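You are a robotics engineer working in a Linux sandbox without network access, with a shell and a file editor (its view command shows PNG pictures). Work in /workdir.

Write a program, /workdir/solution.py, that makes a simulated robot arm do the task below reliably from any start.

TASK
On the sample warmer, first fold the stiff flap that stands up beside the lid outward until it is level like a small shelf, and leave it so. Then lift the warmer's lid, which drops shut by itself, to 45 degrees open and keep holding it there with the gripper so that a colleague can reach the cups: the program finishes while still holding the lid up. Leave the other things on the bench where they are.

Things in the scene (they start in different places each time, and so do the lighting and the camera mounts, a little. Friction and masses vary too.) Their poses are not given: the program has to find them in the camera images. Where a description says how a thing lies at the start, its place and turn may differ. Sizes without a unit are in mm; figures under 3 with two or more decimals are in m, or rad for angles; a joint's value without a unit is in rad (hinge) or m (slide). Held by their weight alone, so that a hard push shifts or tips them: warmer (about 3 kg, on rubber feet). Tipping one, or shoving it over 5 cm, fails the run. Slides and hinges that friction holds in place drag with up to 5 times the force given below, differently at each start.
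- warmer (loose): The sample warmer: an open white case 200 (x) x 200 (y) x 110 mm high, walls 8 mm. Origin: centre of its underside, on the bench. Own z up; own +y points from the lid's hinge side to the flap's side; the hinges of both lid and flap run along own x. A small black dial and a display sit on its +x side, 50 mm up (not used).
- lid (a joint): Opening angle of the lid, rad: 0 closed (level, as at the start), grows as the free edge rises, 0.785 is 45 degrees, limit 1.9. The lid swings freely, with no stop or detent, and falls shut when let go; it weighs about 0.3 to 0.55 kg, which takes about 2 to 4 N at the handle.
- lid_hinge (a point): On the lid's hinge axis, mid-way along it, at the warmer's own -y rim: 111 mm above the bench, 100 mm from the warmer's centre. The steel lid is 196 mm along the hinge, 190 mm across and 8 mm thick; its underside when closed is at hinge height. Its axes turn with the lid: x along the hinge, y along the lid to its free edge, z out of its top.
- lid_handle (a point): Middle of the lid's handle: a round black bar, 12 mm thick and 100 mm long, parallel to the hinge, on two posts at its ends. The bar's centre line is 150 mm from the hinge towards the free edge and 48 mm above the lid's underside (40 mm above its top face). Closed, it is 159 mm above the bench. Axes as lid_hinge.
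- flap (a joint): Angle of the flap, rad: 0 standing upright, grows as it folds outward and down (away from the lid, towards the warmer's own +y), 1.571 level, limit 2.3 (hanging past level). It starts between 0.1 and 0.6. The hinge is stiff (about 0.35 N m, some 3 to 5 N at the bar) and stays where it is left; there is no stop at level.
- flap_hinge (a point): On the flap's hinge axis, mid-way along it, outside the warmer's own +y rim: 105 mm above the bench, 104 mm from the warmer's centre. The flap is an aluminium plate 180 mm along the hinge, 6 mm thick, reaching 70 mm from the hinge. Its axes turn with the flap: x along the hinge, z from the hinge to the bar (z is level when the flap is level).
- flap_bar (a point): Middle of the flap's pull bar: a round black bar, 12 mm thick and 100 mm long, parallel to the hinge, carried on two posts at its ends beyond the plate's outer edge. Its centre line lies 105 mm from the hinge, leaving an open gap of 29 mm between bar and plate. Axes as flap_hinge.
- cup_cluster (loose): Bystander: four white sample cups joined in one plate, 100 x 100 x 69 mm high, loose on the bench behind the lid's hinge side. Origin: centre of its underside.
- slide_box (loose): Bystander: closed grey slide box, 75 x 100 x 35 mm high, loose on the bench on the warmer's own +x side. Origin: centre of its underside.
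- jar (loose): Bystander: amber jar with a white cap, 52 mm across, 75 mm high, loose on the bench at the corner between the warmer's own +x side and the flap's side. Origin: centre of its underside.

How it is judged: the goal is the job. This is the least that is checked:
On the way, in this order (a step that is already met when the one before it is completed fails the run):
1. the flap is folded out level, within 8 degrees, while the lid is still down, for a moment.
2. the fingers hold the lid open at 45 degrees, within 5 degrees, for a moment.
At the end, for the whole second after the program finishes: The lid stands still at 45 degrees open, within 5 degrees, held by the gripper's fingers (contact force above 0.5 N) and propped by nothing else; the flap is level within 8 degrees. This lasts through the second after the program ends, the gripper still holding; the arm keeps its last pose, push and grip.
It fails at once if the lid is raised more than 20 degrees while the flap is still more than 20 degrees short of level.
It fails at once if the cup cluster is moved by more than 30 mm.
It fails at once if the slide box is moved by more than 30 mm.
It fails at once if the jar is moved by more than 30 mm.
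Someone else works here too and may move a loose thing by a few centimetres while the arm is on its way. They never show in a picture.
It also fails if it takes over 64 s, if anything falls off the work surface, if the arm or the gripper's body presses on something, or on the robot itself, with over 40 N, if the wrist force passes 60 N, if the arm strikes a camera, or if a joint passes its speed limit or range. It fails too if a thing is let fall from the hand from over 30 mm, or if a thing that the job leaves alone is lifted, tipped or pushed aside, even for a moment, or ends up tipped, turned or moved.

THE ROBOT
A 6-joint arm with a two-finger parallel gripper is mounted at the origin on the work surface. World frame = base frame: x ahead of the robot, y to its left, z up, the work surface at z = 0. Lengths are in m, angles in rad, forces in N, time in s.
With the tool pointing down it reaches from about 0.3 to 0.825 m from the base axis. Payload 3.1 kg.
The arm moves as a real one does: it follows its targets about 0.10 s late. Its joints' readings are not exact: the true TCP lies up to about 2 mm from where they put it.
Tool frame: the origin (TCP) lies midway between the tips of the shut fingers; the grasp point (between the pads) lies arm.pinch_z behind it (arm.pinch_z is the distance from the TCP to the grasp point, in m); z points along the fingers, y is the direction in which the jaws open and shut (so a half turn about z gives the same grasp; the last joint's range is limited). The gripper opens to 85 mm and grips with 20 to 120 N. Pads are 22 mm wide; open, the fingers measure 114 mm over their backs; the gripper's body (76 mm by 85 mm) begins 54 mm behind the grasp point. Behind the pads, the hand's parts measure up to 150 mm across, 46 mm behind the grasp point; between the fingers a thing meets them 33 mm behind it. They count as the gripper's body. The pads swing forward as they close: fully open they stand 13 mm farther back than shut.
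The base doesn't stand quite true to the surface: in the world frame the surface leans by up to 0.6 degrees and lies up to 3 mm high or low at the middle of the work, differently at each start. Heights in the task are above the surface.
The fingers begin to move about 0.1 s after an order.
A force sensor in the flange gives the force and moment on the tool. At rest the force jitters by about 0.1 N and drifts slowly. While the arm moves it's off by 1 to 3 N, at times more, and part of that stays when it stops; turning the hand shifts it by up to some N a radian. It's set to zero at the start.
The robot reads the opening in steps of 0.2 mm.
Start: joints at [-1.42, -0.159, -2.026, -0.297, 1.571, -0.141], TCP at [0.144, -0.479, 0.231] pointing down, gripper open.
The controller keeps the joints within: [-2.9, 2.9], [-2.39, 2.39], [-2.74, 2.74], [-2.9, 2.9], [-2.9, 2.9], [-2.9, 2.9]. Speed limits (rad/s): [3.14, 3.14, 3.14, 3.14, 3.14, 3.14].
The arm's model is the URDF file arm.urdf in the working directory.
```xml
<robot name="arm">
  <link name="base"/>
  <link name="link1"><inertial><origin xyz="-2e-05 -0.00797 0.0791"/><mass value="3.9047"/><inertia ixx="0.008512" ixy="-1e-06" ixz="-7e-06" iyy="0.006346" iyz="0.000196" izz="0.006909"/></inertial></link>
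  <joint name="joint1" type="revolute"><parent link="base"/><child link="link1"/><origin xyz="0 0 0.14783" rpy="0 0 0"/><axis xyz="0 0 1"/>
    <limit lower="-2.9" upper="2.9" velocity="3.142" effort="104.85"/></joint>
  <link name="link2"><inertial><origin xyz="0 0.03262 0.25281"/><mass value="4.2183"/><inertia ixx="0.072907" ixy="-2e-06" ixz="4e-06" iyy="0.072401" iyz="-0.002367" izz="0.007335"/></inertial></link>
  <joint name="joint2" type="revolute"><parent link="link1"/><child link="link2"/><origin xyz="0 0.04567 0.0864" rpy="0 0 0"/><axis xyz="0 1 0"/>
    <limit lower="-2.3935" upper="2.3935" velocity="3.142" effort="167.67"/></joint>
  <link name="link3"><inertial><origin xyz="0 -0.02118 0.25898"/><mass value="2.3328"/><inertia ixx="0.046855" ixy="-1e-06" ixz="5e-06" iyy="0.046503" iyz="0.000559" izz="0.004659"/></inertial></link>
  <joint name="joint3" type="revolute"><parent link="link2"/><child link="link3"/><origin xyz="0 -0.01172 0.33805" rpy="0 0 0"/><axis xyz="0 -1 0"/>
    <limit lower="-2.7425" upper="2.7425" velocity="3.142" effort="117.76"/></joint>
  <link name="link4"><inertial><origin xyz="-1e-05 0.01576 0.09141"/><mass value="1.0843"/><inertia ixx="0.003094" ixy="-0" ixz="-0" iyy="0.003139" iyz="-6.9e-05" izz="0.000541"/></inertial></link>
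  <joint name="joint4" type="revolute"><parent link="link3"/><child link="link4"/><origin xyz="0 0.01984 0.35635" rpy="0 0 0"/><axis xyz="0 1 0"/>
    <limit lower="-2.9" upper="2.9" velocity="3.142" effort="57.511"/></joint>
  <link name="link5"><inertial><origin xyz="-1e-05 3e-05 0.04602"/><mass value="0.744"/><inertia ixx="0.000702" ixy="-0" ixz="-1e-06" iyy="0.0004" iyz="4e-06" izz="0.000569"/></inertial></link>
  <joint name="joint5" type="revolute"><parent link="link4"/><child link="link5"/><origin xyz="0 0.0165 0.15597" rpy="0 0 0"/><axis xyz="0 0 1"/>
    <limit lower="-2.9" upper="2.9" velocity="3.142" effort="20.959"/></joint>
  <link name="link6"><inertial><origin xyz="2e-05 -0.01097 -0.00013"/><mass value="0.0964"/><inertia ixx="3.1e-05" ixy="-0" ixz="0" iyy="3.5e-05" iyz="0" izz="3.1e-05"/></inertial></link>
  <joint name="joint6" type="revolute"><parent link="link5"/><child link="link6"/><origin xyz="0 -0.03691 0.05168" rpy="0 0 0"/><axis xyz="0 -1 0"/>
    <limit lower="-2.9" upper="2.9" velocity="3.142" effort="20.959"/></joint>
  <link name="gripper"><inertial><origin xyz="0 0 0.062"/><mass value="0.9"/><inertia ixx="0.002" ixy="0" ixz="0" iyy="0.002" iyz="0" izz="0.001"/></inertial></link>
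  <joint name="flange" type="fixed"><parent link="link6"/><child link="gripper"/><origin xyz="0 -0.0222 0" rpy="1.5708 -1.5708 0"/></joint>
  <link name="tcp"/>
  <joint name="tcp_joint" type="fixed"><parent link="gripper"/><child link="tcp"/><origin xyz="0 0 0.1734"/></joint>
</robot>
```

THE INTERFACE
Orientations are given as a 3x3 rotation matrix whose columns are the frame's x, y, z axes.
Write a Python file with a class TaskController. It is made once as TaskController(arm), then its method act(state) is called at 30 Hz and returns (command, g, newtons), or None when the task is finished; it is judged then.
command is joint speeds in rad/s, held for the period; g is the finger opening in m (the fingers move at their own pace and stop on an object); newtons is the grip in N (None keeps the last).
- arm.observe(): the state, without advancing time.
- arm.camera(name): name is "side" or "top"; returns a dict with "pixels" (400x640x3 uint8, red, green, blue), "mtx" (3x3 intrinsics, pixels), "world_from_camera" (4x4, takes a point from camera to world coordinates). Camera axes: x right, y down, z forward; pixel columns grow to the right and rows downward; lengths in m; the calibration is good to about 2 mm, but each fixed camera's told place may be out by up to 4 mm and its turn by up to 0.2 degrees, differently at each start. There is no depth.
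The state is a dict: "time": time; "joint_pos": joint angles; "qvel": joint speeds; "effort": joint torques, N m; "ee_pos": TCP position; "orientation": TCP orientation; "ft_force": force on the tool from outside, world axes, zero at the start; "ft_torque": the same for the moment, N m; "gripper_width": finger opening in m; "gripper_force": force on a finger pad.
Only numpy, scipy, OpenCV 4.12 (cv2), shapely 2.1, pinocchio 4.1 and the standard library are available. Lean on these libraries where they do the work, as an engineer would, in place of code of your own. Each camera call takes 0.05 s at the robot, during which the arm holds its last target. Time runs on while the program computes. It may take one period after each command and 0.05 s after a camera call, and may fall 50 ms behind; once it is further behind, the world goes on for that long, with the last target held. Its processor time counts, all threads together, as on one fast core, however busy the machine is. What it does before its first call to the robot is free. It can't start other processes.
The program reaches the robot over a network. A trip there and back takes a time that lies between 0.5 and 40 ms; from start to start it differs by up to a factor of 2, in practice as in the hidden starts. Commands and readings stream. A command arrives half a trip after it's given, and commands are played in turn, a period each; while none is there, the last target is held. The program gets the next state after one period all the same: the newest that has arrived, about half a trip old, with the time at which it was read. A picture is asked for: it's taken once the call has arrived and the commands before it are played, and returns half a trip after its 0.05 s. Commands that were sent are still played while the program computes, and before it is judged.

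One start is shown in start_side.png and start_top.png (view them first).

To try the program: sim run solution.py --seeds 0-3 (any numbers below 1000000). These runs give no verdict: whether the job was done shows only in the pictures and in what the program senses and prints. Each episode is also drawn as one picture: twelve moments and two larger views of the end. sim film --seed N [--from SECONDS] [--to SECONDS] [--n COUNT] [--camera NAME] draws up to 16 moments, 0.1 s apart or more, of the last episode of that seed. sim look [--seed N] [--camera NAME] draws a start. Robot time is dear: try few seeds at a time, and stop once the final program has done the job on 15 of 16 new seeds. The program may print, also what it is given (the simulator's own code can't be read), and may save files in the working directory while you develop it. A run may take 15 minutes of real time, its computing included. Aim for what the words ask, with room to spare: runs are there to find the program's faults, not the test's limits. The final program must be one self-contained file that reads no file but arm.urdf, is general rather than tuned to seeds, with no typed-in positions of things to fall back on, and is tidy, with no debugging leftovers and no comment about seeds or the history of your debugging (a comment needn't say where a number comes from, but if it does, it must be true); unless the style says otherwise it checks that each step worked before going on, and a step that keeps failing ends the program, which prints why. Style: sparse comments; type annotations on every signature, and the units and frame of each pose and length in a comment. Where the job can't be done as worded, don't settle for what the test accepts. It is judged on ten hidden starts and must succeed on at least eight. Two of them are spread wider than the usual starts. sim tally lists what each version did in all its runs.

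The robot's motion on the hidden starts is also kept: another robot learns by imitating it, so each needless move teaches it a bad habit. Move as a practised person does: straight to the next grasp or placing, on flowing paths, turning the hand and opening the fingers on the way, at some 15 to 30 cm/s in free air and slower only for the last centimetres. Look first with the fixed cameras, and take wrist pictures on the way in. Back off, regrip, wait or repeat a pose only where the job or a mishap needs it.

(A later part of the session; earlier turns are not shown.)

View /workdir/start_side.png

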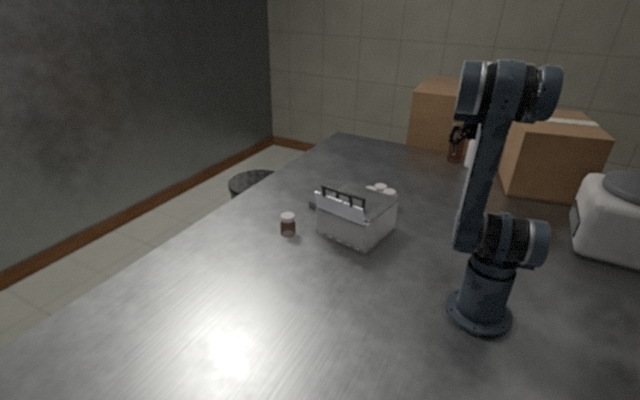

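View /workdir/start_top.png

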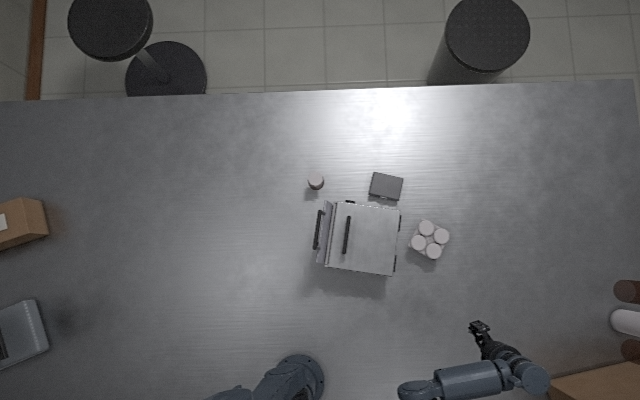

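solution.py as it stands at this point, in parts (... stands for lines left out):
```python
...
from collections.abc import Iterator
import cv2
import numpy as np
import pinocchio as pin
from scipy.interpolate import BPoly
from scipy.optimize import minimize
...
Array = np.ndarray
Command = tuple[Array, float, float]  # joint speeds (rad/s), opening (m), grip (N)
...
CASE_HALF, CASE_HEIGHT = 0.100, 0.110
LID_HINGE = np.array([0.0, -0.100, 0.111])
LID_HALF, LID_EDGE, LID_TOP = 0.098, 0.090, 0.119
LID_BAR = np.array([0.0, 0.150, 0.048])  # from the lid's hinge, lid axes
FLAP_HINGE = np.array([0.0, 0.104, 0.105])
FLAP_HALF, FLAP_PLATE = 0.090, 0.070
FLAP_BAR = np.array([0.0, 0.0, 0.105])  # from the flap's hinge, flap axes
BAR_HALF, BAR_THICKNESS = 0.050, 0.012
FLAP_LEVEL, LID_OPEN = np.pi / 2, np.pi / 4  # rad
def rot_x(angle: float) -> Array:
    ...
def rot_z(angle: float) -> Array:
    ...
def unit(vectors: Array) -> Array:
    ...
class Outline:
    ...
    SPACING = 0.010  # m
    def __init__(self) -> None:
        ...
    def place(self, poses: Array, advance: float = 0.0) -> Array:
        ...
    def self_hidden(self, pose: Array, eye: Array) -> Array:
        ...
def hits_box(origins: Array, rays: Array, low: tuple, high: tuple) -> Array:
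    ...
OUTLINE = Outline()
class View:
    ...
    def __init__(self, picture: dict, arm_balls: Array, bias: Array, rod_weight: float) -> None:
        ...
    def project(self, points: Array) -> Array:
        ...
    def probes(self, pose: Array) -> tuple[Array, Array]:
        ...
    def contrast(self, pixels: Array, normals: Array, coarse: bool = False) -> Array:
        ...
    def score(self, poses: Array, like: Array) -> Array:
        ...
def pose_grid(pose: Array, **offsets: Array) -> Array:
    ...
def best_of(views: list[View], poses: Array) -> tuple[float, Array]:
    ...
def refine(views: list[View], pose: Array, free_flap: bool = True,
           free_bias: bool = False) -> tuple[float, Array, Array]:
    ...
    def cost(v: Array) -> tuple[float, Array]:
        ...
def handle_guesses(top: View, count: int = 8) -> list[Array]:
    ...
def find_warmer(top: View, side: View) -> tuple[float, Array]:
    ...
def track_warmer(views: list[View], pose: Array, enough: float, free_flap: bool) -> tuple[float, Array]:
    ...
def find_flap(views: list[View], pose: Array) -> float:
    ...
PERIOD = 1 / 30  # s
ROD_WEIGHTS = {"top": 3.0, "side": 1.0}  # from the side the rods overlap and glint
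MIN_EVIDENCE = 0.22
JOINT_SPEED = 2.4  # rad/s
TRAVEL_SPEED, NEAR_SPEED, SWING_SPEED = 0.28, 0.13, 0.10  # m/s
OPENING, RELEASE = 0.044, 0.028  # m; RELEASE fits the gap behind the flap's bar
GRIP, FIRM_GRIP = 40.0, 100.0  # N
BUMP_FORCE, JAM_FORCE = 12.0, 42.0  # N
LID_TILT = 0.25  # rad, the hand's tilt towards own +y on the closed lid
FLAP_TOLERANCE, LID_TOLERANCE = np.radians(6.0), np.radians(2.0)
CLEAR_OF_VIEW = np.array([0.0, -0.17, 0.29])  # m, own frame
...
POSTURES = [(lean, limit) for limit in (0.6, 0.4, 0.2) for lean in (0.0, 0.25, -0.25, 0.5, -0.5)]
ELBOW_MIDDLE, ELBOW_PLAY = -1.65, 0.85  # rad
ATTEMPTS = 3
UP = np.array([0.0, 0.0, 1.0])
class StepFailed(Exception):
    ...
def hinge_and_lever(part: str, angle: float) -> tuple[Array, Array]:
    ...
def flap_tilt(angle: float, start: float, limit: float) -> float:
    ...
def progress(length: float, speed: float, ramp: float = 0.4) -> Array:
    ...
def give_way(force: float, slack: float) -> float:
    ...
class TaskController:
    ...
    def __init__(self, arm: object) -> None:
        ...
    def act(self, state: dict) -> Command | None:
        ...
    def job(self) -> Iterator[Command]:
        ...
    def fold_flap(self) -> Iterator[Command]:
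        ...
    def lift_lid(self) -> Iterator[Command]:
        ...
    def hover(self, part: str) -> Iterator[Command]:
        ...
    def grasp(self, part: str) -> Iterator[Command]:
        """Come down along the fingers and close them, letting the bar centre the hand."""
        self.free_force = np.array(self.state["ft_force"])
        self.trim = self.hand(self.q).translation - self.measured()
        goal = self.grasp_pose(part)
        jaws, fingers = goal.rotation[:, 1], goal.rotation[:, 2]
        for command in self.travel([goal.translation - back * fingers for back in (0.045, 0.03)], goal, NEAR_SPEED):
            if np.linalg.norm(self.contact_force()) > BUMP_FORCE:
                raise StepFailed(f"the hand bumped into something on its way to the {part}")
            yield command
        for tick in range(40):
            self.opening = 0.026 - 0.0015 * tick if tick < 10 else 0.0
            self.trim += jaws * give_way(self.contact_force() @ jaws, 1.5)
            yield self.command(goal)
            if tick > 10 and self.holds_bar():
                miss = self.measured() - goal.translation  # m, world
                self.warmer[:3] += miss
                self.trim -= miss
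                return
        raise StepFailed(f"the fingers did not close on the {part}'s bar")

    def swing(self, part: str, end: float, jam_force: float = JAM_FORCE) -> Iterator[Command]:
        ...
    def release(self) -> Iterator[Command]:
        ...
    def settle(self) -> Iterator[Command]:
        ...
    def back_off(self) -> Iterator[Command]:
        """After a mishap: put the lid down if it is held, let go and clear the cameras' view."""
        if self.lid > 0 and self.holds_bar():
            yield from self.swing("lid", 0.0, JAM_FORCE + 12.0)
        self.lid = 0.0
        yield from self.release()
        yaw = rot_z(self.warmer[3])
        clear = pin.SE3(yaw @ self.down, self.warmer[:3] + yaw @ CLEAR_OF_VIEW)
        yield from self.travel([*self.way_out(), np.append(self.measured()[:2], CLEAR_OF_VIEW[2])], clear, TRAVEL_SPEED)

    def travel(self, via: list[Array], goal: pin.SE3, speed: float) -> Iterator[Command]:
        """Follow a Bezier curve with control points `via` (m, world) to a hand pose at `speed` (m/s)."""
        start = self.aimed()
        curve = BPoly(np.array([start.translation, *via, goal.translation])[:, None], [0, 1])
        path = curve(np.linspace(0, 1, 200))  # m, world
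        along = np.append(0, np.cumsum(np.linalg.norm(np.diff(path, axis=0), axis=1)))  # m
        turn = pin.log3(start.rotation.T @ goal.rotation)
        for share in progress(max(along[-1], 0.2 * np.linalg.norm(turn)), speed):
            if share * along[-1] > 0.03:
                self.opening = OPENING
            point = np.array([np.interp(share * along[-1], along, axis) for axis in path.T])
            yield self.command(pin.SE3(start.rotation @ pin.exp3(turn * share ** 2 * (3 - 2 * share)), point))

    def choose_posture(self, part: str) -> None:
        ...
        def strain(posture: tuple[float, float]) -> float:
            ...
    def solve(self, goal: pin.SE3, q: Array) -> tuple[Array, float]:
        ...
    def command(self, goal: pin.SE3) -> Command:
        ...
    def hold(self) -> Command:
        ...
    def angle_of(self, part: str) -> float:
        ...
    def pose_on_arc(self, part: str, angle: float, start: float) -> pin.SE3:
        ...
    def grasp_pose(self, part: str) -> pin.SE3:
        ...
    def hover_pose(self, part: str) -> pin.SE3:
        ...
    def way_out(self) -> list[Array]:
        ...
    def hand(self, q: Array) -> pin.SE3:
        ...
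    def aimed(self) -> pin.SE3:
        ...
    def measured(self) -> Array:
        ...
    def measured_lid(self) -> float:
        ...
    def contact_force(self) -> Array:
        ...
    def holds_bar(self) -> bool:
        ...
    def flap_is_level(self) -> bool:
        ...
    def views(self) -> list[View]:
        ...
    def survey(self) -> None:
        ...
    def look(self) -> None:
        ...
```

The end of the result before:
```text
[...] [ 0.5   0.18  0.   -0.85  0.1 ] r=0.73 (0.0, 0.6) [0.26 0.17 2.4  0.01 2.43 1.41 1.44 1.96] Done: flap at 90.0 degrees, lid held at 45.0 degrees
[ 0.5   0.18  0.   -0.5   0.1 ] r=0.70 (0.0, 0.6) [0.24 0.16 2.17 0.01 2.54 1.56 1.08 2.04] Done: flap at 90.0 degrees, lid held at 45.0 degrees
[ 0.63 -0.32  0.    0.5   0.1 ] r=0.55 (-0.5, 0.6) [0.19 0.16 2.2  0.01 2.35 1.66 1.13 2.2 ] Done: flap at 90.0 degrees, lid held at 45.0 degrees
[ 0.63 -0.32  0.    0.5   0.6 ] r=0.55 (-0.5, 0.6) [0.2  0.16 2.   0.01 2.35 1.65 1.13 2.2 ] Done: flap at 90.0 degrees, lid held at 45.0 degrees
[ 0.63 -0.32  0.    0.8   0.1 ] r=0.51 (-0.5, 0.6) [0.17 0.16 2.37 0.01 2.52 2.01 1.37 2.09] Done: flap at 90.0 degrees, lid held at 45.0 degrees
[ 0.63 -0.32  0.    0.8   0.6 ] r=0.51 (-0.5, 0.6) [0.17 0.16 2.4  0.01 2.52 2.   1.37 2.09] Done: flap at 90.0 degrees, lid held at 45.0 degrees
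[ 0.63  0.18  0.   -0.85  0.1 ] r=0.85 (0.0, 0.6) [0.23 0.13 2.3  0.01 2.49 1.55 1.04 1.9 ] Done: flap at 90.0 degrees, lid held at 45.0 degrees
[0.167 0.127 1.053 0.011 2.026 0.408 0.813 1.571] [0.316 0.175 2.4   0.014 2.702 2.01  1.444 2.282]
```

```bash
cd /workdir; cat dev.py - > fa.py <<'E'
_D=TaskController
class TaskController(_D):
    def survey(s):
        super().survey(); s.warmer+=[.02,.035,0,.12,0]; s.seen_at=s.warmer[:3].copy()
E
cat dev.py - > fb.py <<'E'
_D=TaskController
class TaskController(_D):
    once=True
    def holds_bar(s):
        if s.once and s.warmer[4]>1.0: s.once=False; return False
        return super().holds_bar()
E
cat dev.py - > fc.py <<'E'
POSTURES=[(0.5,0.2)]
E
(sim run fa.py --seeds 9; sim run fb.py --seeds 10; sim run fc.py --seeds 3) | tee run.log;  python verify.py $(awk '$1=="log"{print $2}' run.log)
```

View /workdir/pics/ver.png

```text
seed 9: ran (14.97 s, 0.34 s of it while the program computed)
  peaks (forces smoothed over 0.04 s; joint_speed as a share of its limit): {'wrist_N': 23.12, 'joint_speed': 0.42}
  printed:
    survey 0.397 [ 0.5478 -0.0981 -0.0023  0.4532  0.2425]
    look t=3.06 ev 0.331 [-0.0005  0.0005  0.      0.0005] flap 0.243
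    look t=3.84 ev 0.321 [ 0.     -0.0001  0.      0.0002] flap 0.243
    look t=8.55 ev 0.335 [-0.0001  0.0017  0.     -0.0027] flap 1.569
    Done: flap at 89.9 degrees, lid held at 44.0 degrees
    log 25685
seed 9 drawn, picture: /workdir/pics/film_24_9.png
1 run
seed 10: ran (20.21 s, 0.23 s of it while the program computed)
  peaks (forces smoothed over 0.04 s; joint_speed as a share of its limit): {'wrist_N': 22.15, 'joint_speed': 0.43}
  printed:
    survey 0.4 [ 0.5296 -0.028  -0.     -0.0826  0.1659]
    look t=3.18 ev 0.402 [-0.0002  0.0007  0.      0.0038] flap 0.166
    Backing off: the flap's bar slipped out of the fingers
    look t=7.95 ev 0.410 [ 0.0002 -0.0008  0.     -0.0021] flap 1.040
    look t=10.11 ev 0.402 [-0.0001  0.0007  0.     -0.0016] flap 1.039
    look t=13.93 ev 0.358 [ 0.0006  0.0001  0.     -0.005 ] flap 1.544
    Done: flap at 88.5 degrees, lid held at 43.8 degrees
    log 54282
seed 10 drawn, picture: /workdir/pics/film_25_10.png
1 run
seed 3: ran (13.27 s, 0.13 s of it while the program computed)
  peaks (forces smoothed over 0.04 s; joint_speed as a share of its limit): {'wrist_N': 26.49, 'joint_speed': 0.33}
  printed:
    survey 0.45 [ 0.4515 -0.2588 -0.0006  0.2282  0.2585]
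    look t=2.40 ev 0.383 [0.0002 0.     0.     0.0018] flap 0.259
    look t=7.00 ev 0.390 [-0.0006  0.0002  0.      0.0019] flap 1.493
    Done: flap at 85.6 degrees, lid held at 45.1 degrees
    log 38282
seed 3 drawn, picture: /workdir/pics/film_26_3.png
1 run
25685 flap 83.4 lid side 38.0 top 44.4 creep mm 0.0 Fmax 26 14 grip 39
54282 flap 88.2 lid side 42.8 top 45.2 creep mm 0.0 Fmax 24 10 grip 39
38282 flap 84.6 lid side 43.6 top 46.4 creep mm 0.0 Fmax 26 13 grip 39
```

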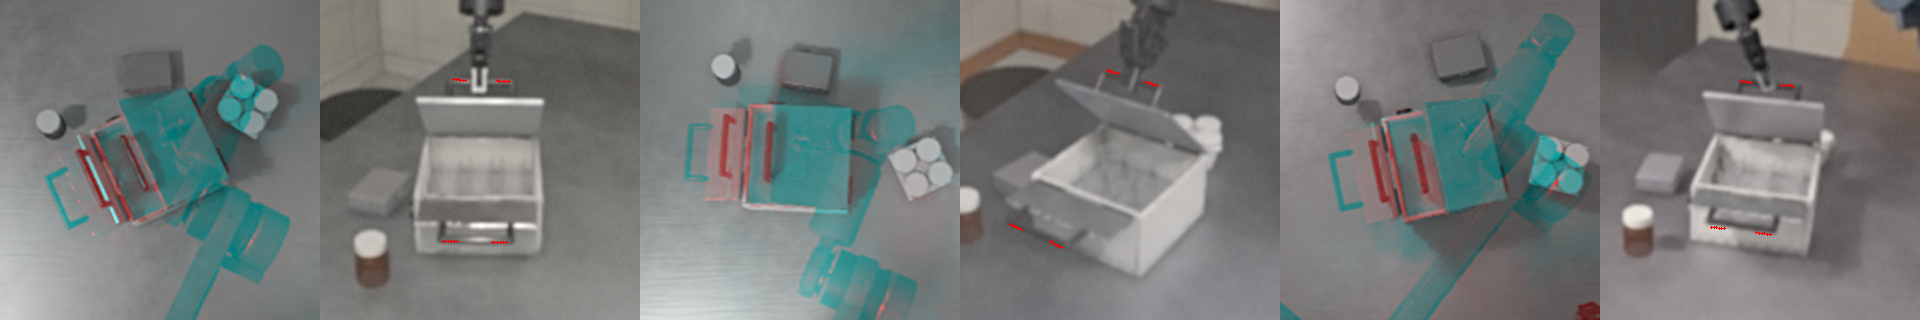

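```bash
cd /workdir; python - <<'E'
def rep(a,b):
    global s
    assert a in s,a
    s=s.replace(a,b)
s=open('p2.py').read()
rep('''goal: pin.SE3, speed: float) -> Iterator[Command]:
        """Follow a Bezier curve with control points `via` (m, world) to a hand pose at `speed` (m/s)."""''','''goal: pin.SE3, speed: float, opening: float = OPENING) -> Iterator[Command]:
        """Curve by control points (m, world) to a hand pose at `speed` (m/s), setting the opening (m) on the way."""''')
rep("                self.opening = OPENING\n","                self.opening = opening\n")
rep("        for command in self.travel([goal.translation - back * fingers for back in (0.045, 0.03)], goal, NEAR_SPEED):","""        way_in = [goal.translation - back * fingers for back in (0.045, 0.03)]  # m, world
        into_gap = part == "flap" and self.warmer[4] > 1.2
        for command in self.travel(way_in, goal, NEAR_SPEED, NARROW if into_gap else OPENING):""")
s=s.replace("RELEASE","NARROW")
rep("        yield from self.travel([*self.way_out(), np.append(self.measured()[:2], CLEAR_OF_VIEW[2])], clear, TRAVEL_SPEED)","""        above = np.append(self.measured()[:2], CLEAR_OF_VIEW[2])  # m, world
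        yield from self.travel([*self.way_out(), above], clear, TRAVEL_SPEED)""")
rep("yaw @ CLEAR_OF_VIEW)\n","yaw @ CLEAR_OF_VIEW)  # m, world\n")
rep("if tick < 10 else 0.0\n","if tick < 10 else 0.0  # m\n")
open('p2.py','w').write(s)
E
cat p1.py p2.py > solution.py; cat p1.py p2.py dev_tail.py > dev.py; sed -n '215,500p' solution.py; sim run solution.py --seeds 100-107
```

```text
def find_warmer(top: View, side: View) -> tuple[float, Array]:
    """Evidence and pose from a search of the whole bench. Also sets both views' biases."""
    rough = [best_of([top], pose_grid(guess, flap=np.arange(0, 0.75, 0.05), yaw=[-0.03, 0, 0.03]))
             for guess in handle_guesses(top)]
    nudge = np.array([-1.0, 0.0, 1.0])
    fits = [refine([top], best_of([top], pose_grid(pose, x=0.004 * nudge, y=0.004 * nudge,
                                                   yaw=0.03 * nudge, flap=0.05 * nudge))[1])
            for _, pose in sorted(rough, key=lambda fit: -fit[0])[:3]]
    pose = max(fits, key=lambda fit: fit[0])[1]

    shifts = np.mgrid[-5:6, -5:6].reshape(2, -1).T.astype(np.float32)  # pixels
    normals, weights = side.probes(pose)
    scores = side.contrast(side.project(OUTLINE.place(pose)) + shifts[:, None], normals, coarse=True) @ weights
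    side.bias = side.bias + shifts[scores.argmax()]
    evidence, pose, extra = refine([top, side], pose, free_bias=True)

    # Share the cameras' disagreement between their calibrations and the bench's height.
    around = pose[:3] + [0, 0, CASE_HEIGHT] + 0.01 * np.vstack([np.zeros(3), np.eye(3)])  # m, world
    slopes = np.vstack([(view.project(around[1:]) - view.project(around[:1])).T / 0.01 for view in (top, side)])
    biases = np.concatenate([top.bias, side.bias + extra])
    move = np.linalg.lstsq(np.vstack([slopes, [0, 0, 1 / 0.0022]]), np.append(biases, 0), rcond=None)[0]
    top.bias, side.bias = (biases - slopes @ move).reshape(2, 2)
    return evidence, pose + np.append(move, [0, 0])


def track_warmer(views: list[View], pose: Array, enough: float, free_flap: bool) -> tuple[float, Array]:
    """Evidence and pose near the expected one; the search widens if the evidence is not `enough`."""
    fits = [refine(views, pose, free_flap)]
    if fits[0][0] < enough or np.linalg.norm(fits[0][1][:2] - pose[:2]) > 0.003:
        slide = np.arange(-0.066, 0.067, 0.006)  # m, world
        rough = [best_of(views, pose_grid(pose, x=slide, y=slide, yaw=[yaw])) for yaw in np.arange(-4, 5) * 0.07]
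        fits += [refine(views, guess, free_flap) for _, guess in sorted(rough, key=lambda fit: -fit[0])[:3]]
    return max(fits, key=lambda fit: fit[0])[:2]


def find_flap(views: list[View], pose: Array) -> float:
    """The flap's angle (rad) from a search of its whole range. The arm must not hide it."""
    sweep = pose_grid(pose, flap=np.arange(0, 2.3, 0.025) - pose[4])
    fits = [refine(views, best_of(views, poses)[1]) for poses in np.array_split(sweep, 8)]
    return max(fits, key=lambda fit: fit[0])[1][4]


PERIOD = 1 / 30  # s
ROD_WEIGHTS = {"top": 3.0, "side": 1.0}  # from the side the rods overlap and glint
MIN_EVIDENCE = 0.22
JOINT_SPEED = 2.4  # rad/s
TRAVEL_SPEED, NEAR_SPEED, SWING_SPEED = 0.28, 0.13, 0.10  # m/s
OPENING, NARROW = 0.044, 0.028  # m; NARROW fits the gap behind the flap's bar
GRIP, FIRM_GRIP = 40.0, 100.0  # N
BUMP_FORCE, JAM_FORCE = 12.0, 42.0  # N
LID_TILT = 0.25  # rad, the hand's tilt towards own +y on the closed lid
FLAP_TOLERANCE, LID_TOLERANCE = np.radians(6.0), np.radians(2.0)
CLEAR_OF_VIEW = np.array([0.0, -0.17, 0.29])  # m, own frame
# The hand's lean along the bar and its most tilt on the flap (rad), in order of preference.
POSTURES = [(lean, limit) for limit in (0.6, 0.4, 0.2) for lean in (0.0, 0.25, -0.25, 0.5, -0.5)]
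ELBOW_MIDDLE, ELBOW_PLAY = -1.65, 0.85  # rad
ATTEMPTS = 3
UP = np.array([0.0, 0.0, 1.0])


class StepFailed(Exception):
    pass


def hinge_and_lever(part: str, angle: float) -> tuple[Array, Array]:
    """Hinge and hinge-to-bar vector (m, own frame) of the "flap" or "lid" at a joint angle (rad)."""
    if part == "flap":
        return FLAP_HINGE, rot_x(-angle) @ FLAP_BAR
    return LID_HINGE, rot_x(angle) @ LID_BAR


def flap_tilt(angle: float, start: float, limit: float) -> float:
    """The hand's tilt towards own +y at a flap angle, in a fold from `start` (all rad).

    The hand first turns faster than the flap, so that twisting the bar replaces part of the
    pull that could tip the case. It eases off towards `limit` to keep the wrist within reach.
    """
    follow = -np.logaddexp(-8 * (angle - 0.5), -8 * limit) / 8
    return follow - 0.2 * np.cos(start) * np.exp(-abs(angle - start) / 0.15)


def progress(length: float, speed: float, ramp: float = 0.4) -> Array:
    """Share of a path (m) done after each period, at `speed` (m/s) with smooth ramps (s)."""
    cruise = np.ones(max(round(length / speed / PERIOD), 1))
    done = np.cumsum(np.convolve(cruise, np.hanning(round(ramp / PERIOD) + 2)[1:-1]))
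    return done / done[-1]


def give_way(force: float, slack: float) -> float:
    """How far (m) to yield in one period to a force (N) beyond `slack` (N)."""
    return np.clip(0.0006 * (force - np.clip(force, -slack, slack)), -0.02, 0.02) * PERIOD


class TaskController:
    """Hand poses are those of the grasp point, with the tool's axes (m, world)."""

    def __init__(self, arm: object) -> None:
        self.arm = arm
        self.model = pin.buildModelFromUrdf("arm.urdf")
        self.data = self.model.createData()
        self.tcp = self.model.getFrameId("tcp")
        self.tcp_to_grasp = pin.SE3(np.eye(3), -arm.pinch_z * UP)  # m, tool frame
        self.state: dict = {}
        self.q = np.zeros(6)  # commanded joint angles, rad
        self.trim = np.zeros(3)  # m, world; added to goals to cancel joint play and relieve contact
        self.free_force = np.zeros(3)  # N, world; the sensor's reading without contact
        self.opening, self.grip = OPENING, GRIP  # m, N
        self.down = np.diag([1.0, -1.0, -1.0])  # the hand pointing down, own frame
        self.posture = POSTURES[0]
        self.warmer = np.zeros(5)  # pose as in Outline; on grasping, shifted to put the bar in the hand
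        self.seen_at = np.zeros(3)  # m, world; the warmer's origin by the cameras
        self.lid = 0.0  # rad
        self.flap_touched = False
        self.biases = {name: np.zeros(2) for name in ROD_WEIGHTS}  # pixels
        self.first_evidence = 0.0
        self.script = self.job()

    def act(self, state: dict) -> Command | None:
        self.state = state
        try:
            return next(self.script, None)
        except StepFailed as reason:
            print(f"Giving up: {reason}")
            return None

    def job(self) -> Iterator[Command]:
        self.q = np.array(self.state["joint_pos"])
        self.survey()
        for attempts_left in reversed(range(ATTEMPTS)):
            try:
                if not self.flap_is_level():
                    yield from self.fold_flap()
                yield from self.lift_lid()
                return
            except StepFailed as reason:
                print(f"Backing off: {reason}")
                yield from self.back_off()
                if not attempts_left:
                    raise
                self.look()
                self.warmer[4] = find_flap(self.views(), self.warmer)
                self.flap_touched = False

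    def fold_flap(self) -> Iterator[Command]:
        self.grip = FIRM_GRIP
        yield from self.hover("flap")
        self.flap_touched = True
        yield from self.grasp("flap")
        yield from self.swing("flap", FLAP_LEVEL)
        yield from self.release()

    def lift_lid(self) -> Iterator[Command]:
        self.grip = GRIP
        yield from self.hover("lid")
        if not self.flap_is_level():
            raise StepFailed(f"the flap is at {np.degrees(self.warmer[4]):.0f} degrees, not level")
        yield from self.grasp("lid")
        for _ in range(ATTEMPTS):
            yield from self.swing("lid", self.lid + LID_OPEN - self.measured_lid())
            yield from self.settle()
            if self.holds_bar() and abs(self.measured_lid() - LID_OPEN) < LID_TOLERANCE:
                flap, lid = np.degrees([self.warmer[4], self.measured_lid()])
                print(f"Done: flap at {flap:.1f} degrees, lid held at {lid:.1f} degrees")
                return
        raise StepFailed("the lid does not settle at 45 degrees")

    def hover(self, part: str) -> Iterator[Command]:
        """Arc to just above the part's bar and look again, following the warmer if it was moved."""
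        self.choose_posture(part)
        goal = self.hover_pose(part)
        start, end = self.aimed().translation, goal.translation  # m, world
        height = max(start[2], end[2]) + 0.03  # m, world
        via = [np.append((start + share * (end - start))[:2], height) for share in (0.3, 0.8)]
        if np.linalg.norm(start - self.grasp_pose("flap").translation) < 0.03:
            via[:1] = self.way_out()
        yield from self.travel(via, goal, TRAVEL_SPEED)
        for _ in range(ATTEMPTS):
            self.look()
            if np.linalg.norm(self.hover_pose(part).translation - goal.translation) < 0.010:
                return
            goal = self.hover_pose(part)
            yield from self.travel([], goal, TRAVEL_SPEED)
        raise StepFailed("the warmer keeps moving")

    def grasp(self, part: str) -> Iterator[Command]:
        """Come down along the fingers and close them, letting the bar centre the hand."""
        self.free_force = np.array(self.state["ft_force"])
        self.trim = self.hand(self.q).translation - self.measured()
        goal = self.grasp_pose(part)
        jaws, fingers = goal.rotation[:, 1], goal.rotation[:, 2]
        way_in = [goal.translation - back * fingers for back in (0.045, 0.03)]  # m, world
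        into_gap = part == "flap" and self.warmer[4] > 1.2
        for command in self.travel(way_in, goal, NEAR_SPEED, NARROW if into_gap else OPENING):
            if np.linalg.norm(self.contact_force()) > BUMP_FORCE:
                raise StepFailed(f"the hand bumped into something on its way to the {part}")
            yield command
        for tick in range(40):
            self.opening = 0.026 - 0.0015 * tick if tick < 10 else 0.0  # m
            self.trim += jaws * give_way(self.contact_force() @ jaws, 1.5)
            yield self.command(goal)
            if tick > 10 and self.holds_bar():
                miss = self.measured() - goal.translation  # m, world
                self.warmer[:3] += miss
                self.trim -= miss
                return
        raise StepFailed(f"the fingers did not close on the {part}'s bar")

    def swing(self, part: str, end: float, jam_force: float = JAM_FORCE) -> Iterator[Command]:
        """Carry the held bar round its hinge to `end` (rad), yielding to forces across the arc."""
        start, yaw = self.angle_of(part), rot_z(self.warmer[3])
        axis = yaw[:, 0]
        radius = np.linalg.norm(hinge_and_lever(part, start)[1])  # m
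        for share in progress(abs(end - start) * radius, SWING_SPEED):
            angle = start + share * (end - start)
            radial = yaw @ hinge_and_lever(part, angle)[1] / radius
            force = self.contact_force()
            if not self.holds_bar():
                raise StepFailed(f"the {part}'s bar slipped out of the fingers")
            if np.linalg.norm(force) > jam_force:
                raise StepFailed(f"the {part} is jammed")
            if part == "flap":
                self.warmer[4] = angle
                force = force - 10.0 * np.cos(angle) * radial  # leaning on the hinge steadies the case
            else:
                self.lid = angle
            self.trim += radial * give_way(force @ radial, 3.0) + axis * give_way(force @ axis, 3.0)
            yield self.command(self.pose_on_arc(part, angle, start))

    def release(self) -> Iterator[Command]:
        self.opening = max(self.opening, NARROW)
        for _ in range(30):
            if self.state["gripper_width"] > BAR_THICKNESS + 0.006:
                return
            yield self.hold()
        raise StepFailed("the fingers do not open")

    def settle(self) -> Iterator[Command]:
        """Hold until the arm has stopped creeping."""
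        trail = []  # m, world
        for _ in range(90):
            trail.append(self.measured())
            if len(trail) > 15 and np.linalg.norm(trail[-1] - trail[-16]) < 0.0005:
                return
            yield self.hold()

    def back_off(self) -> Iterator[Command]:
        """After a mishap: put the lid down if it is held, let go and clear the cameras' view."""
        if self.lid > 0 and self.holds_bar():
            yield from self.swing("lid", 0.0, JAM_FORCE + 12.0)
        self.lid = 0.0
        yield from self.release()
        yaw = rot_z(self.warmer[3])
        clear = pin.SE3(yaw @ self.down, self.warmer[:3] + yaw @ CLEAR_OF_VIEW)  # m, world
        above = np.append(self.measured()[:2], CLEAR_OF_VIEW[2])  # m, world
        yield from self.travel([*self.way_out(), above], clear, TRAVEL_SPEED)

    def travel(self, via: list[Array], goal: pin.SE3, speed: float, opening: float = OPENING) -> Iterator[Command]:
        """Curve by control points (m, world) to a hand pose at `speed` (m/s), setting the opening (m) on the way."""
        start = self.aimed()
        curve = BPoly(np.array([start.translation, *via, goal.translation])[:, None], [0, 1])
        path = curve(np.linspace(0, 1, 200))  # m, world
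        along = np.append(0, np.cumsum(np.linalg.norm(np.diff(path, axis=0), axis=1)))  # m
        turn = pin.log3(start.rotation.T @ goal.rotation)
        for share in progress(max(along[-1], 0.2 * np.linalg.norm(turn)), speed):
            if share * along[-1] > 0.03:
                self.opening = opening
            point = np.array([np.interp(share * along[-1], along, axis) for axis in path.T])
            yield self.command(pin.SE3(start.rotation @ pin.exp3(turn * share ** 2 * (3 - 2 * share)), point))

    def choose_posture(self, part: str) -> None:
        """The plainest posture in which the part's whole swing leaves the elbow neither folded nor straight."""
        start = self.angle_of(part)

        def strain(posture: tuple[float, float]) -> float:
            self.posture = posture
            here, first = self.aimed(), self.hover_pose(part)
            q, worst = self.q, ELBOW_PLAY
            for share in np.linspace(0.2, 1.0, 5):
                q, _ = self.solve(pin.SE3.Interpolate(here, first, share), q)
            for angle in np.linspace(start, FLAP_LEVEL if part == "flap" else LID_OPEN, 8):
                q, miss = self.solve(self.pose_on_arc(part, angle, start), q)
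                worst = max(worst, abs(q[2] - ELBOW_MIDDLE) + 10 * miss)
            return worst

        self.posture = min(POSTURES, key=strain)

seed 100: ran (12.89 s, 0.17 s of it while the program computed)
  peaks (forces smoothed over 0.04 s; joint_speed as a share of its limit): {'wrist_N': 21.25, 'joint_speed': 0.38}
  printed:
    Done: flap at 90.9 degrees, lid held at 45.5 degrees
seed 101: ran (12.76 s, 0.17 s of it while the program computed)
  peaks (forces smoothed over 0.04 s; joint_speed as a share of its limit): {'wrist_N': 23.08, 'joint_speed': 0.41}
  printed:
    Done: flap at 90.9 degrees, lid held at 45.1 degrees
seed 102: ran (12.37 s, 0.17 s of it while the program computed)
  peaks (forces smoothed over 0.04 s; joint_speed as a share of its limit): {'wrist_N': 21.21, 'joint_speed': 0.39}
  printed:
    Done: flap at 88.6 degrees, lid held at 44.7 degrees
seed 103: ran (12.23 s, 0.16 s of it while the program computed)
  peaks (forces smoothed over 0.04 s; joint_speed as a share of its limit): {'wrist_N': 19.07, 'joint_speed': 0.38}
  printed:
    Done: flap at 90.7 degrees, lid held at 43.9 degrees
seed 104: ran (12.77 s, 0.15 s of it while the program computed)
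  peaks (forces smoothed over 0.04 s; joint_speed as a share of its limit): {'wrist_N': 19.65, 'joint_speed': 0.41}
  printed:
    Done: flap at 90.1 degrees, lid held at 45.5 degrees
seed 105: ran (13.26 s, 0.15 s of it while the program computed)
  peaks (forces smoothed over 0.04 s; joint_speed as a share of its limit): {'wrist_N': 21.53, 'joint_speed': 0.41}
  printed:
    Done: flap at 91.4 degrees, lid held at 44.3 degrees
seed 106: ran (13.1 s, 0.16 s of it while the program computed)
  peaks (forces smoothed over 0.04 s; joint_speed as a share of its limit): {'wrist_N': 21.99, 'joint_speed': 0.42}
  printed:
    Done: flap at 89.8 degrees, lid held at 45.6 degrees
seed 107: ran (12.73 s, 0.15 s of it while the program computed)
  peaks (forces smoothed over 0.04 s; joint_speed as a share of its limit): {'wrist_N': 19.71, 'joint_speed': 0.43}
  printed:
    Done: flap at 91.1 degrees, lid held at 44.8 degrees
seed 100 drawn, picture: /workdir/pics/film_34_100.png
seed 101 drawn, picture: /workdir/pics/film_34_101.png
seed 102 drawn, picture: /workdir/pics/film_34_102.png
seed 103 drawn, picture: /workdir/pics/film_34_103.png
seed 104 drawn, picture: /workdir/pics/film_34_104.png
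seed 105 drawn, picture: /workdir/pics/film_34_105.png
seed 106 drawn, picture: /workdir/pics/film_34_106.png
seed 107 drawn, picture: /workdir/pics/film_34_107.png
8 run
```

```bash
cd /workdir; sim run solution.py --seeds 108-115 | grep -v -E "drawn|printed"; python - <<'E'
import cv2,glob,numpy as np
for name,seeds in (('a',range(100,108)),('b',range(108,116))):
    T=[]
    for s in seeds:
        im=cv2.imread(glob.glob(f'pics/film_*_{s}.png')[0])
        f=lambda x:cv2.resize(x,(240,240),interpolation=cv2.INTER_CUBIC)
        t=np.hstack([f(im[70:210,60:200]),f(im[520:660,960:1100]),f(im[770:1050,140:420]),f(im[790:1050,740:1000])]); cv2.putText(t,str(s),(4,18),0,.6,(0,255,255),1); T.append(t)
    cv2.imwrite(f'pics/end_{name}.png',np.vstack([np.hstack(T[i:i+2]) for i in range(0,8,2)]))
E
```

View /workdir/pics/end_a.png

View /workdir/pics/end_b.png

```text
seed 108: ran (12.87 s, 0.17 s of it while the program computed)
  peaks (forces smoothed over 0.04 s; joint_speed as a share of its limit): {'wrist_N': 21.35, 'joint_speed': 0.43}
    Done: flap at 90.4 degrees, lid held at 44.8 degrees
seed 109: ran (12.42 s, 0.17 s of it while the program computed)
  peaks (forces smoothed over 0.04 s; joint_speed as a share of its limit): {'wrist_N': 17.88, 'joint_speed': 0.39}
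    Done: flap at 90.5 degrees, lid held at 44.6 degrees
seed 110: ran (13.04 s, 0.16 s of it while the program computed)
  peaks (forces smoothed over 0.04 s; joint_speed as a share of its limit): {'wrist_N': 25.34, 'joint_speed': 0.41}
    Done: flap at 87.6 degrees, lid held at 45.3 degrees
seed 111: ran (12.72 s, 0.16 s of it while the program computed)
  peaks (forces smoothed over 0.04 s; joint_speed as a share of its limit): {'wrist_N': 20.03, 'joint_speed': 0.42}
    Done: flap at 89.9 degrees, lid held at 45.5 degrees
seed 112: ran (12.94 s, 0.15 s of it while the program computed)
  peaks (forces smoothed over 0.04 s; joint_speed as a share of its limit): {'wrist_N': 21.67, 'joint_speed': 0.43}
    Done: flap at 90.9 degrees, lid held at 44.5 degrees
seed 113: ran (12.39 s, 0.16 s of it while the program computed)
  peaks (forces smoothed over 0.04 s; joint_speed as a share of its limit): {'wrist_N': 24.13, 'joint_speed': 0.4}
    Done: flap at 86.2 degrees, lid held at 44.7 degrees
seed 114: ran (12.8 s, 0.14 s of it while the program computed)
  peaks (forces smoothed over 0.04 s; joint_speed as a share of its limit): {'wrist_N': 24.48, 'joint_speed': 0.41}
    Done: flap at 92.0 degrees, lid held at 45.5 degrees
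seed 115: ran (12.46 s, 0.16 s of it while the program computed)
  peaks (forces smoothed over 0.04 s; joint_speed as a share of its limit): {'wrist_N': 28.28, 'joint_speed': 0.41}
    Done: flap at 89.1 degrees, lid held at 45.5 degrees
8 run
```

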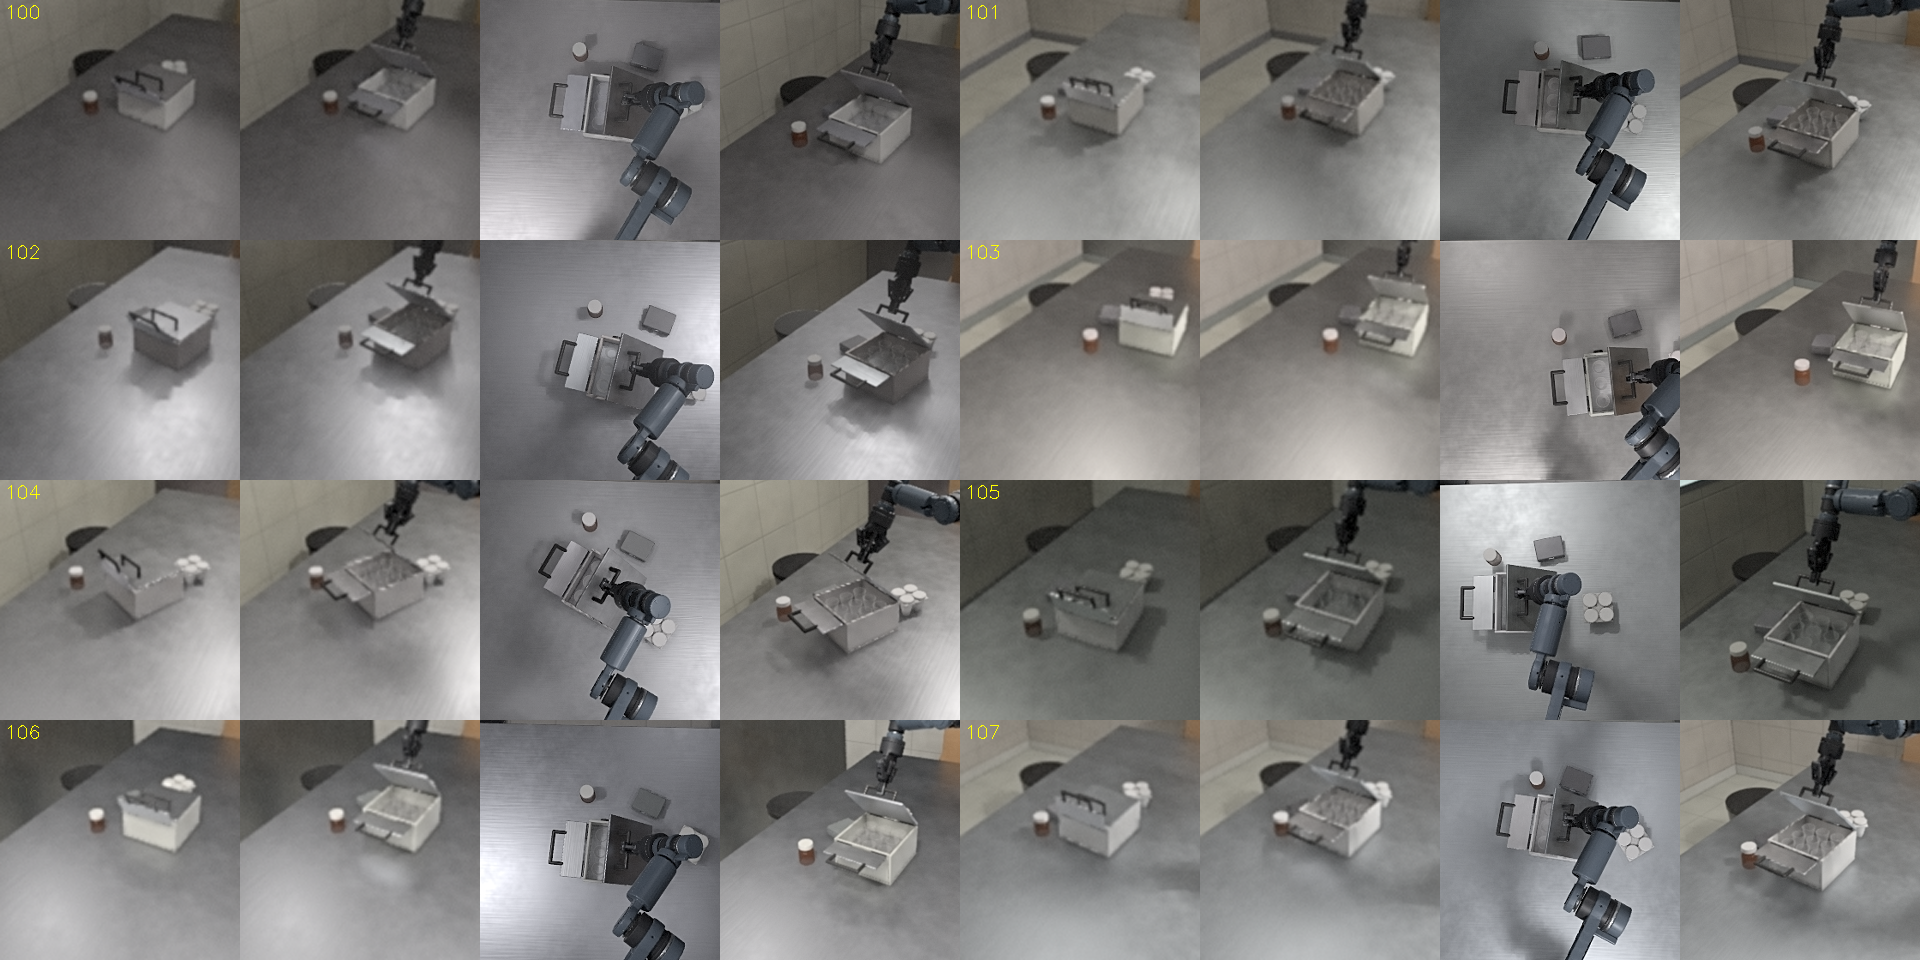

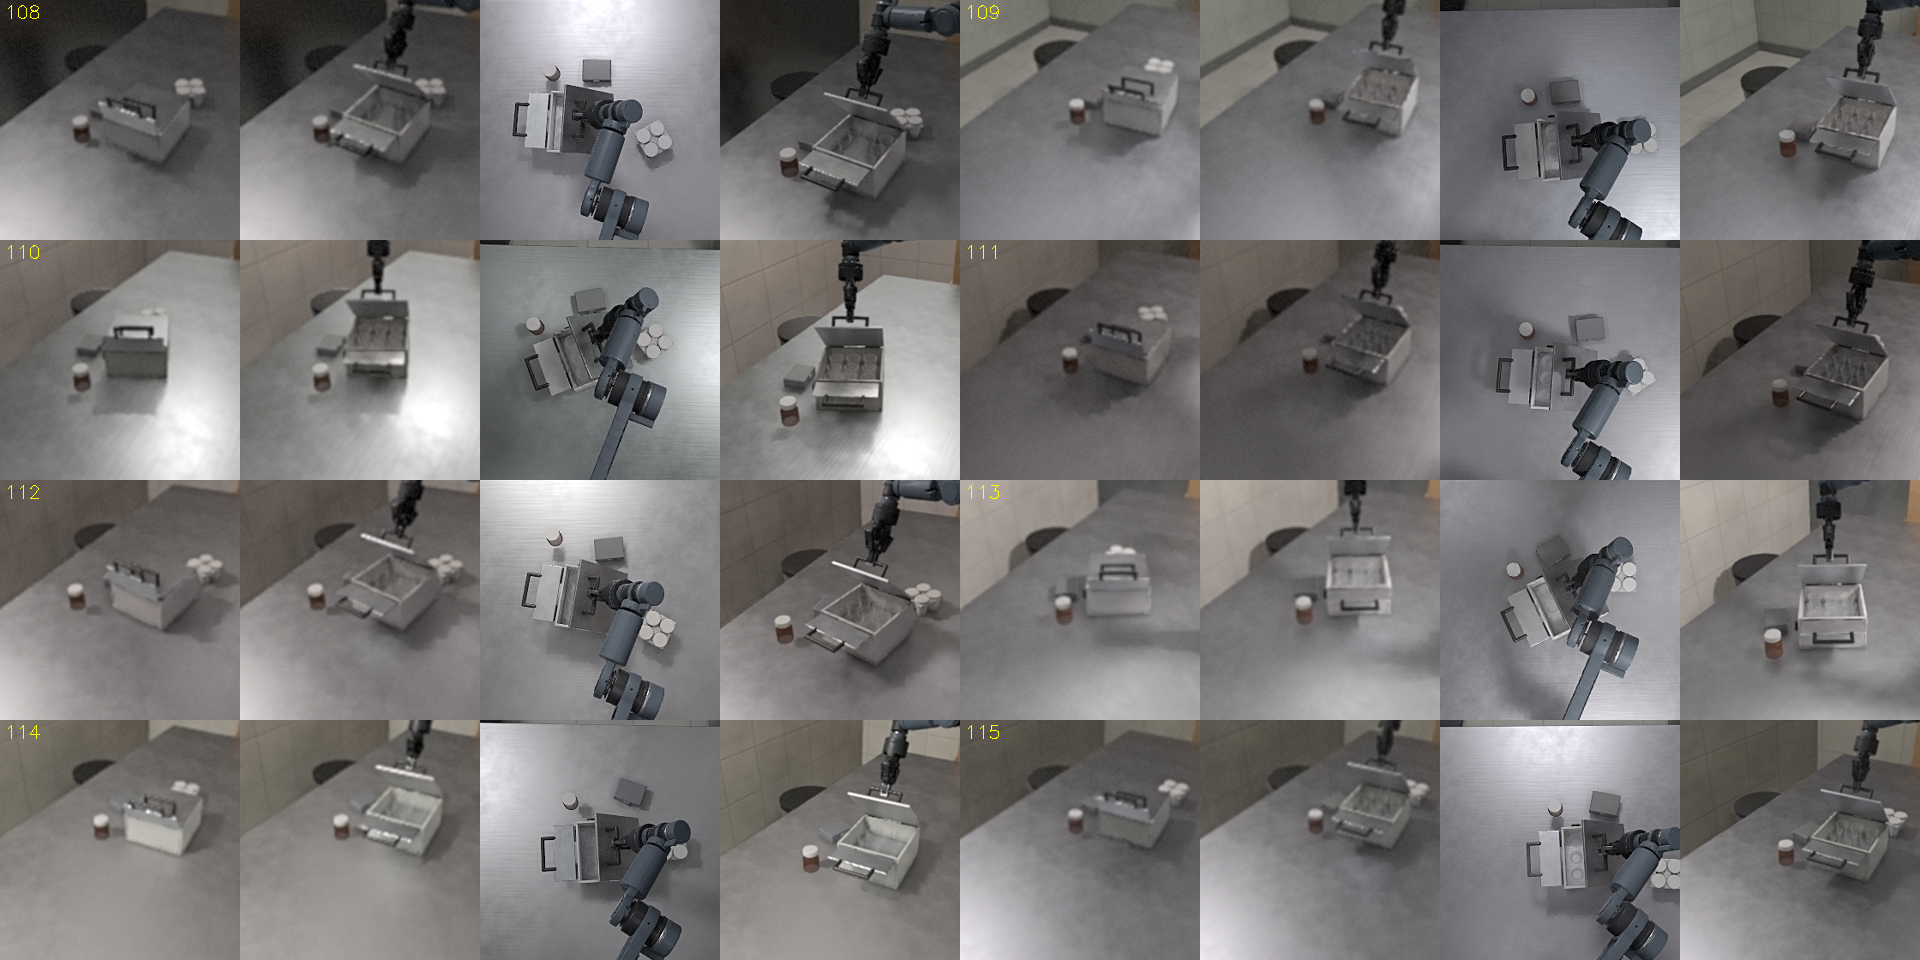

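```bash
cd /workdir; p=$(sim film --seed 115 --from 3.6 --to 7.0 --n 12 --camera side | grep -o '/workdir.*png'); cp $p pics/last.png; sim tally | tail -12; python - <<'E'
import ast
t=ast.parse(open('solution.py').read())
print([f.name for f in ast.walk(t) if isinstance(f,ast.FunctionDef) and (f.returns is None or any(a.annotation is None and a.arg!='self' for a in f.args.args))])
E
grep -n -i -E "seed|pickle|dbg|open\(" solution.py; mkdir -p dev && mv p1.py p2.py dev.py dev_tail.py f?.py t?.py kin.py jq.py show.py looks.py verify.py viz.py zoom.py mont.py grab.* run.log data dev/; ls
```

View /workdir/pics/last.png

```text
version 1, grab.py: 1 runs, on seeds 0; peak wrist force 0 N, highest fall 0 mm, largest shift of a thing to be left alone 0 mm
version 2, grab.py: 11 runs, on seeds 1-11; peak wrist force 1 N, highest fall 0 mm, largest shift of a thing to be left alone 0 mm
version 3, dev.py: 2 runs, on seeds 0-1; peak wrist force 20 N, highest fall 0 mm, largest shift of a thing to be left alone 0 mm
version 4, dev.py: 3 runs, on seeds 1-3; peak wrist force 23 N, highest fall 0 mm, largest shift of a thing to be left alone 0 mm
version 5, dev.py: 6 runs, on seeds 4-9; peak wrist force 25 N, highest fall 0 mm, largest shift of a thing to be left alone 0 mm
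version 6, fa.py: 1 runs, on seeds 9; peak wrist force 23 N, highest fall 0 mm, largest shift of a thing to be left alone 0 mm
version 7, fb.py: 1 runs, on seeds 10; peak wrist force 22 N, highest fall 0 mm, largest shift of a thing to be left alone 0 mm
version 8, fc.py: 1 runs, on seeds 3; peak wrist force 26 N, highest fall 0 mm, largest shift of a thing to be left alone 0 mm
version 9, solution.py as it stands: 16 runs, on seeds 100-115; peak wrist force 28 N, highest fall 0 mm, largest shift of a thing to be left alone 0 mm
[]
arm.urdf
dev
pics
solution.py
start_side.png
start_top.png
```

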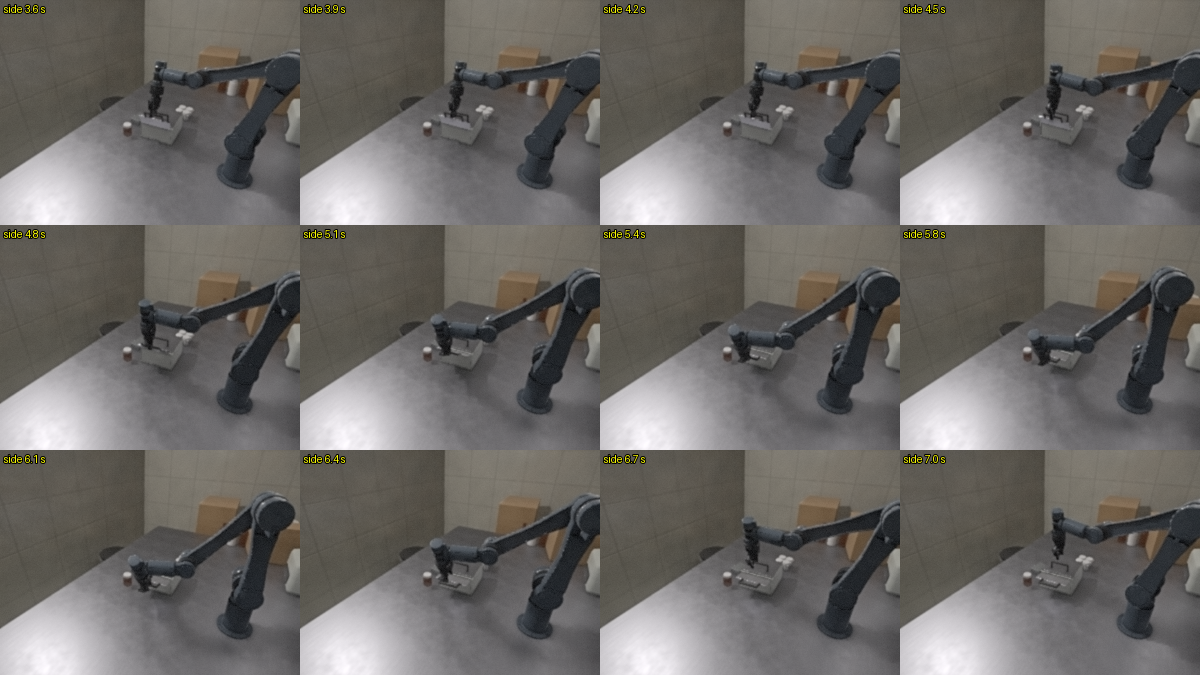

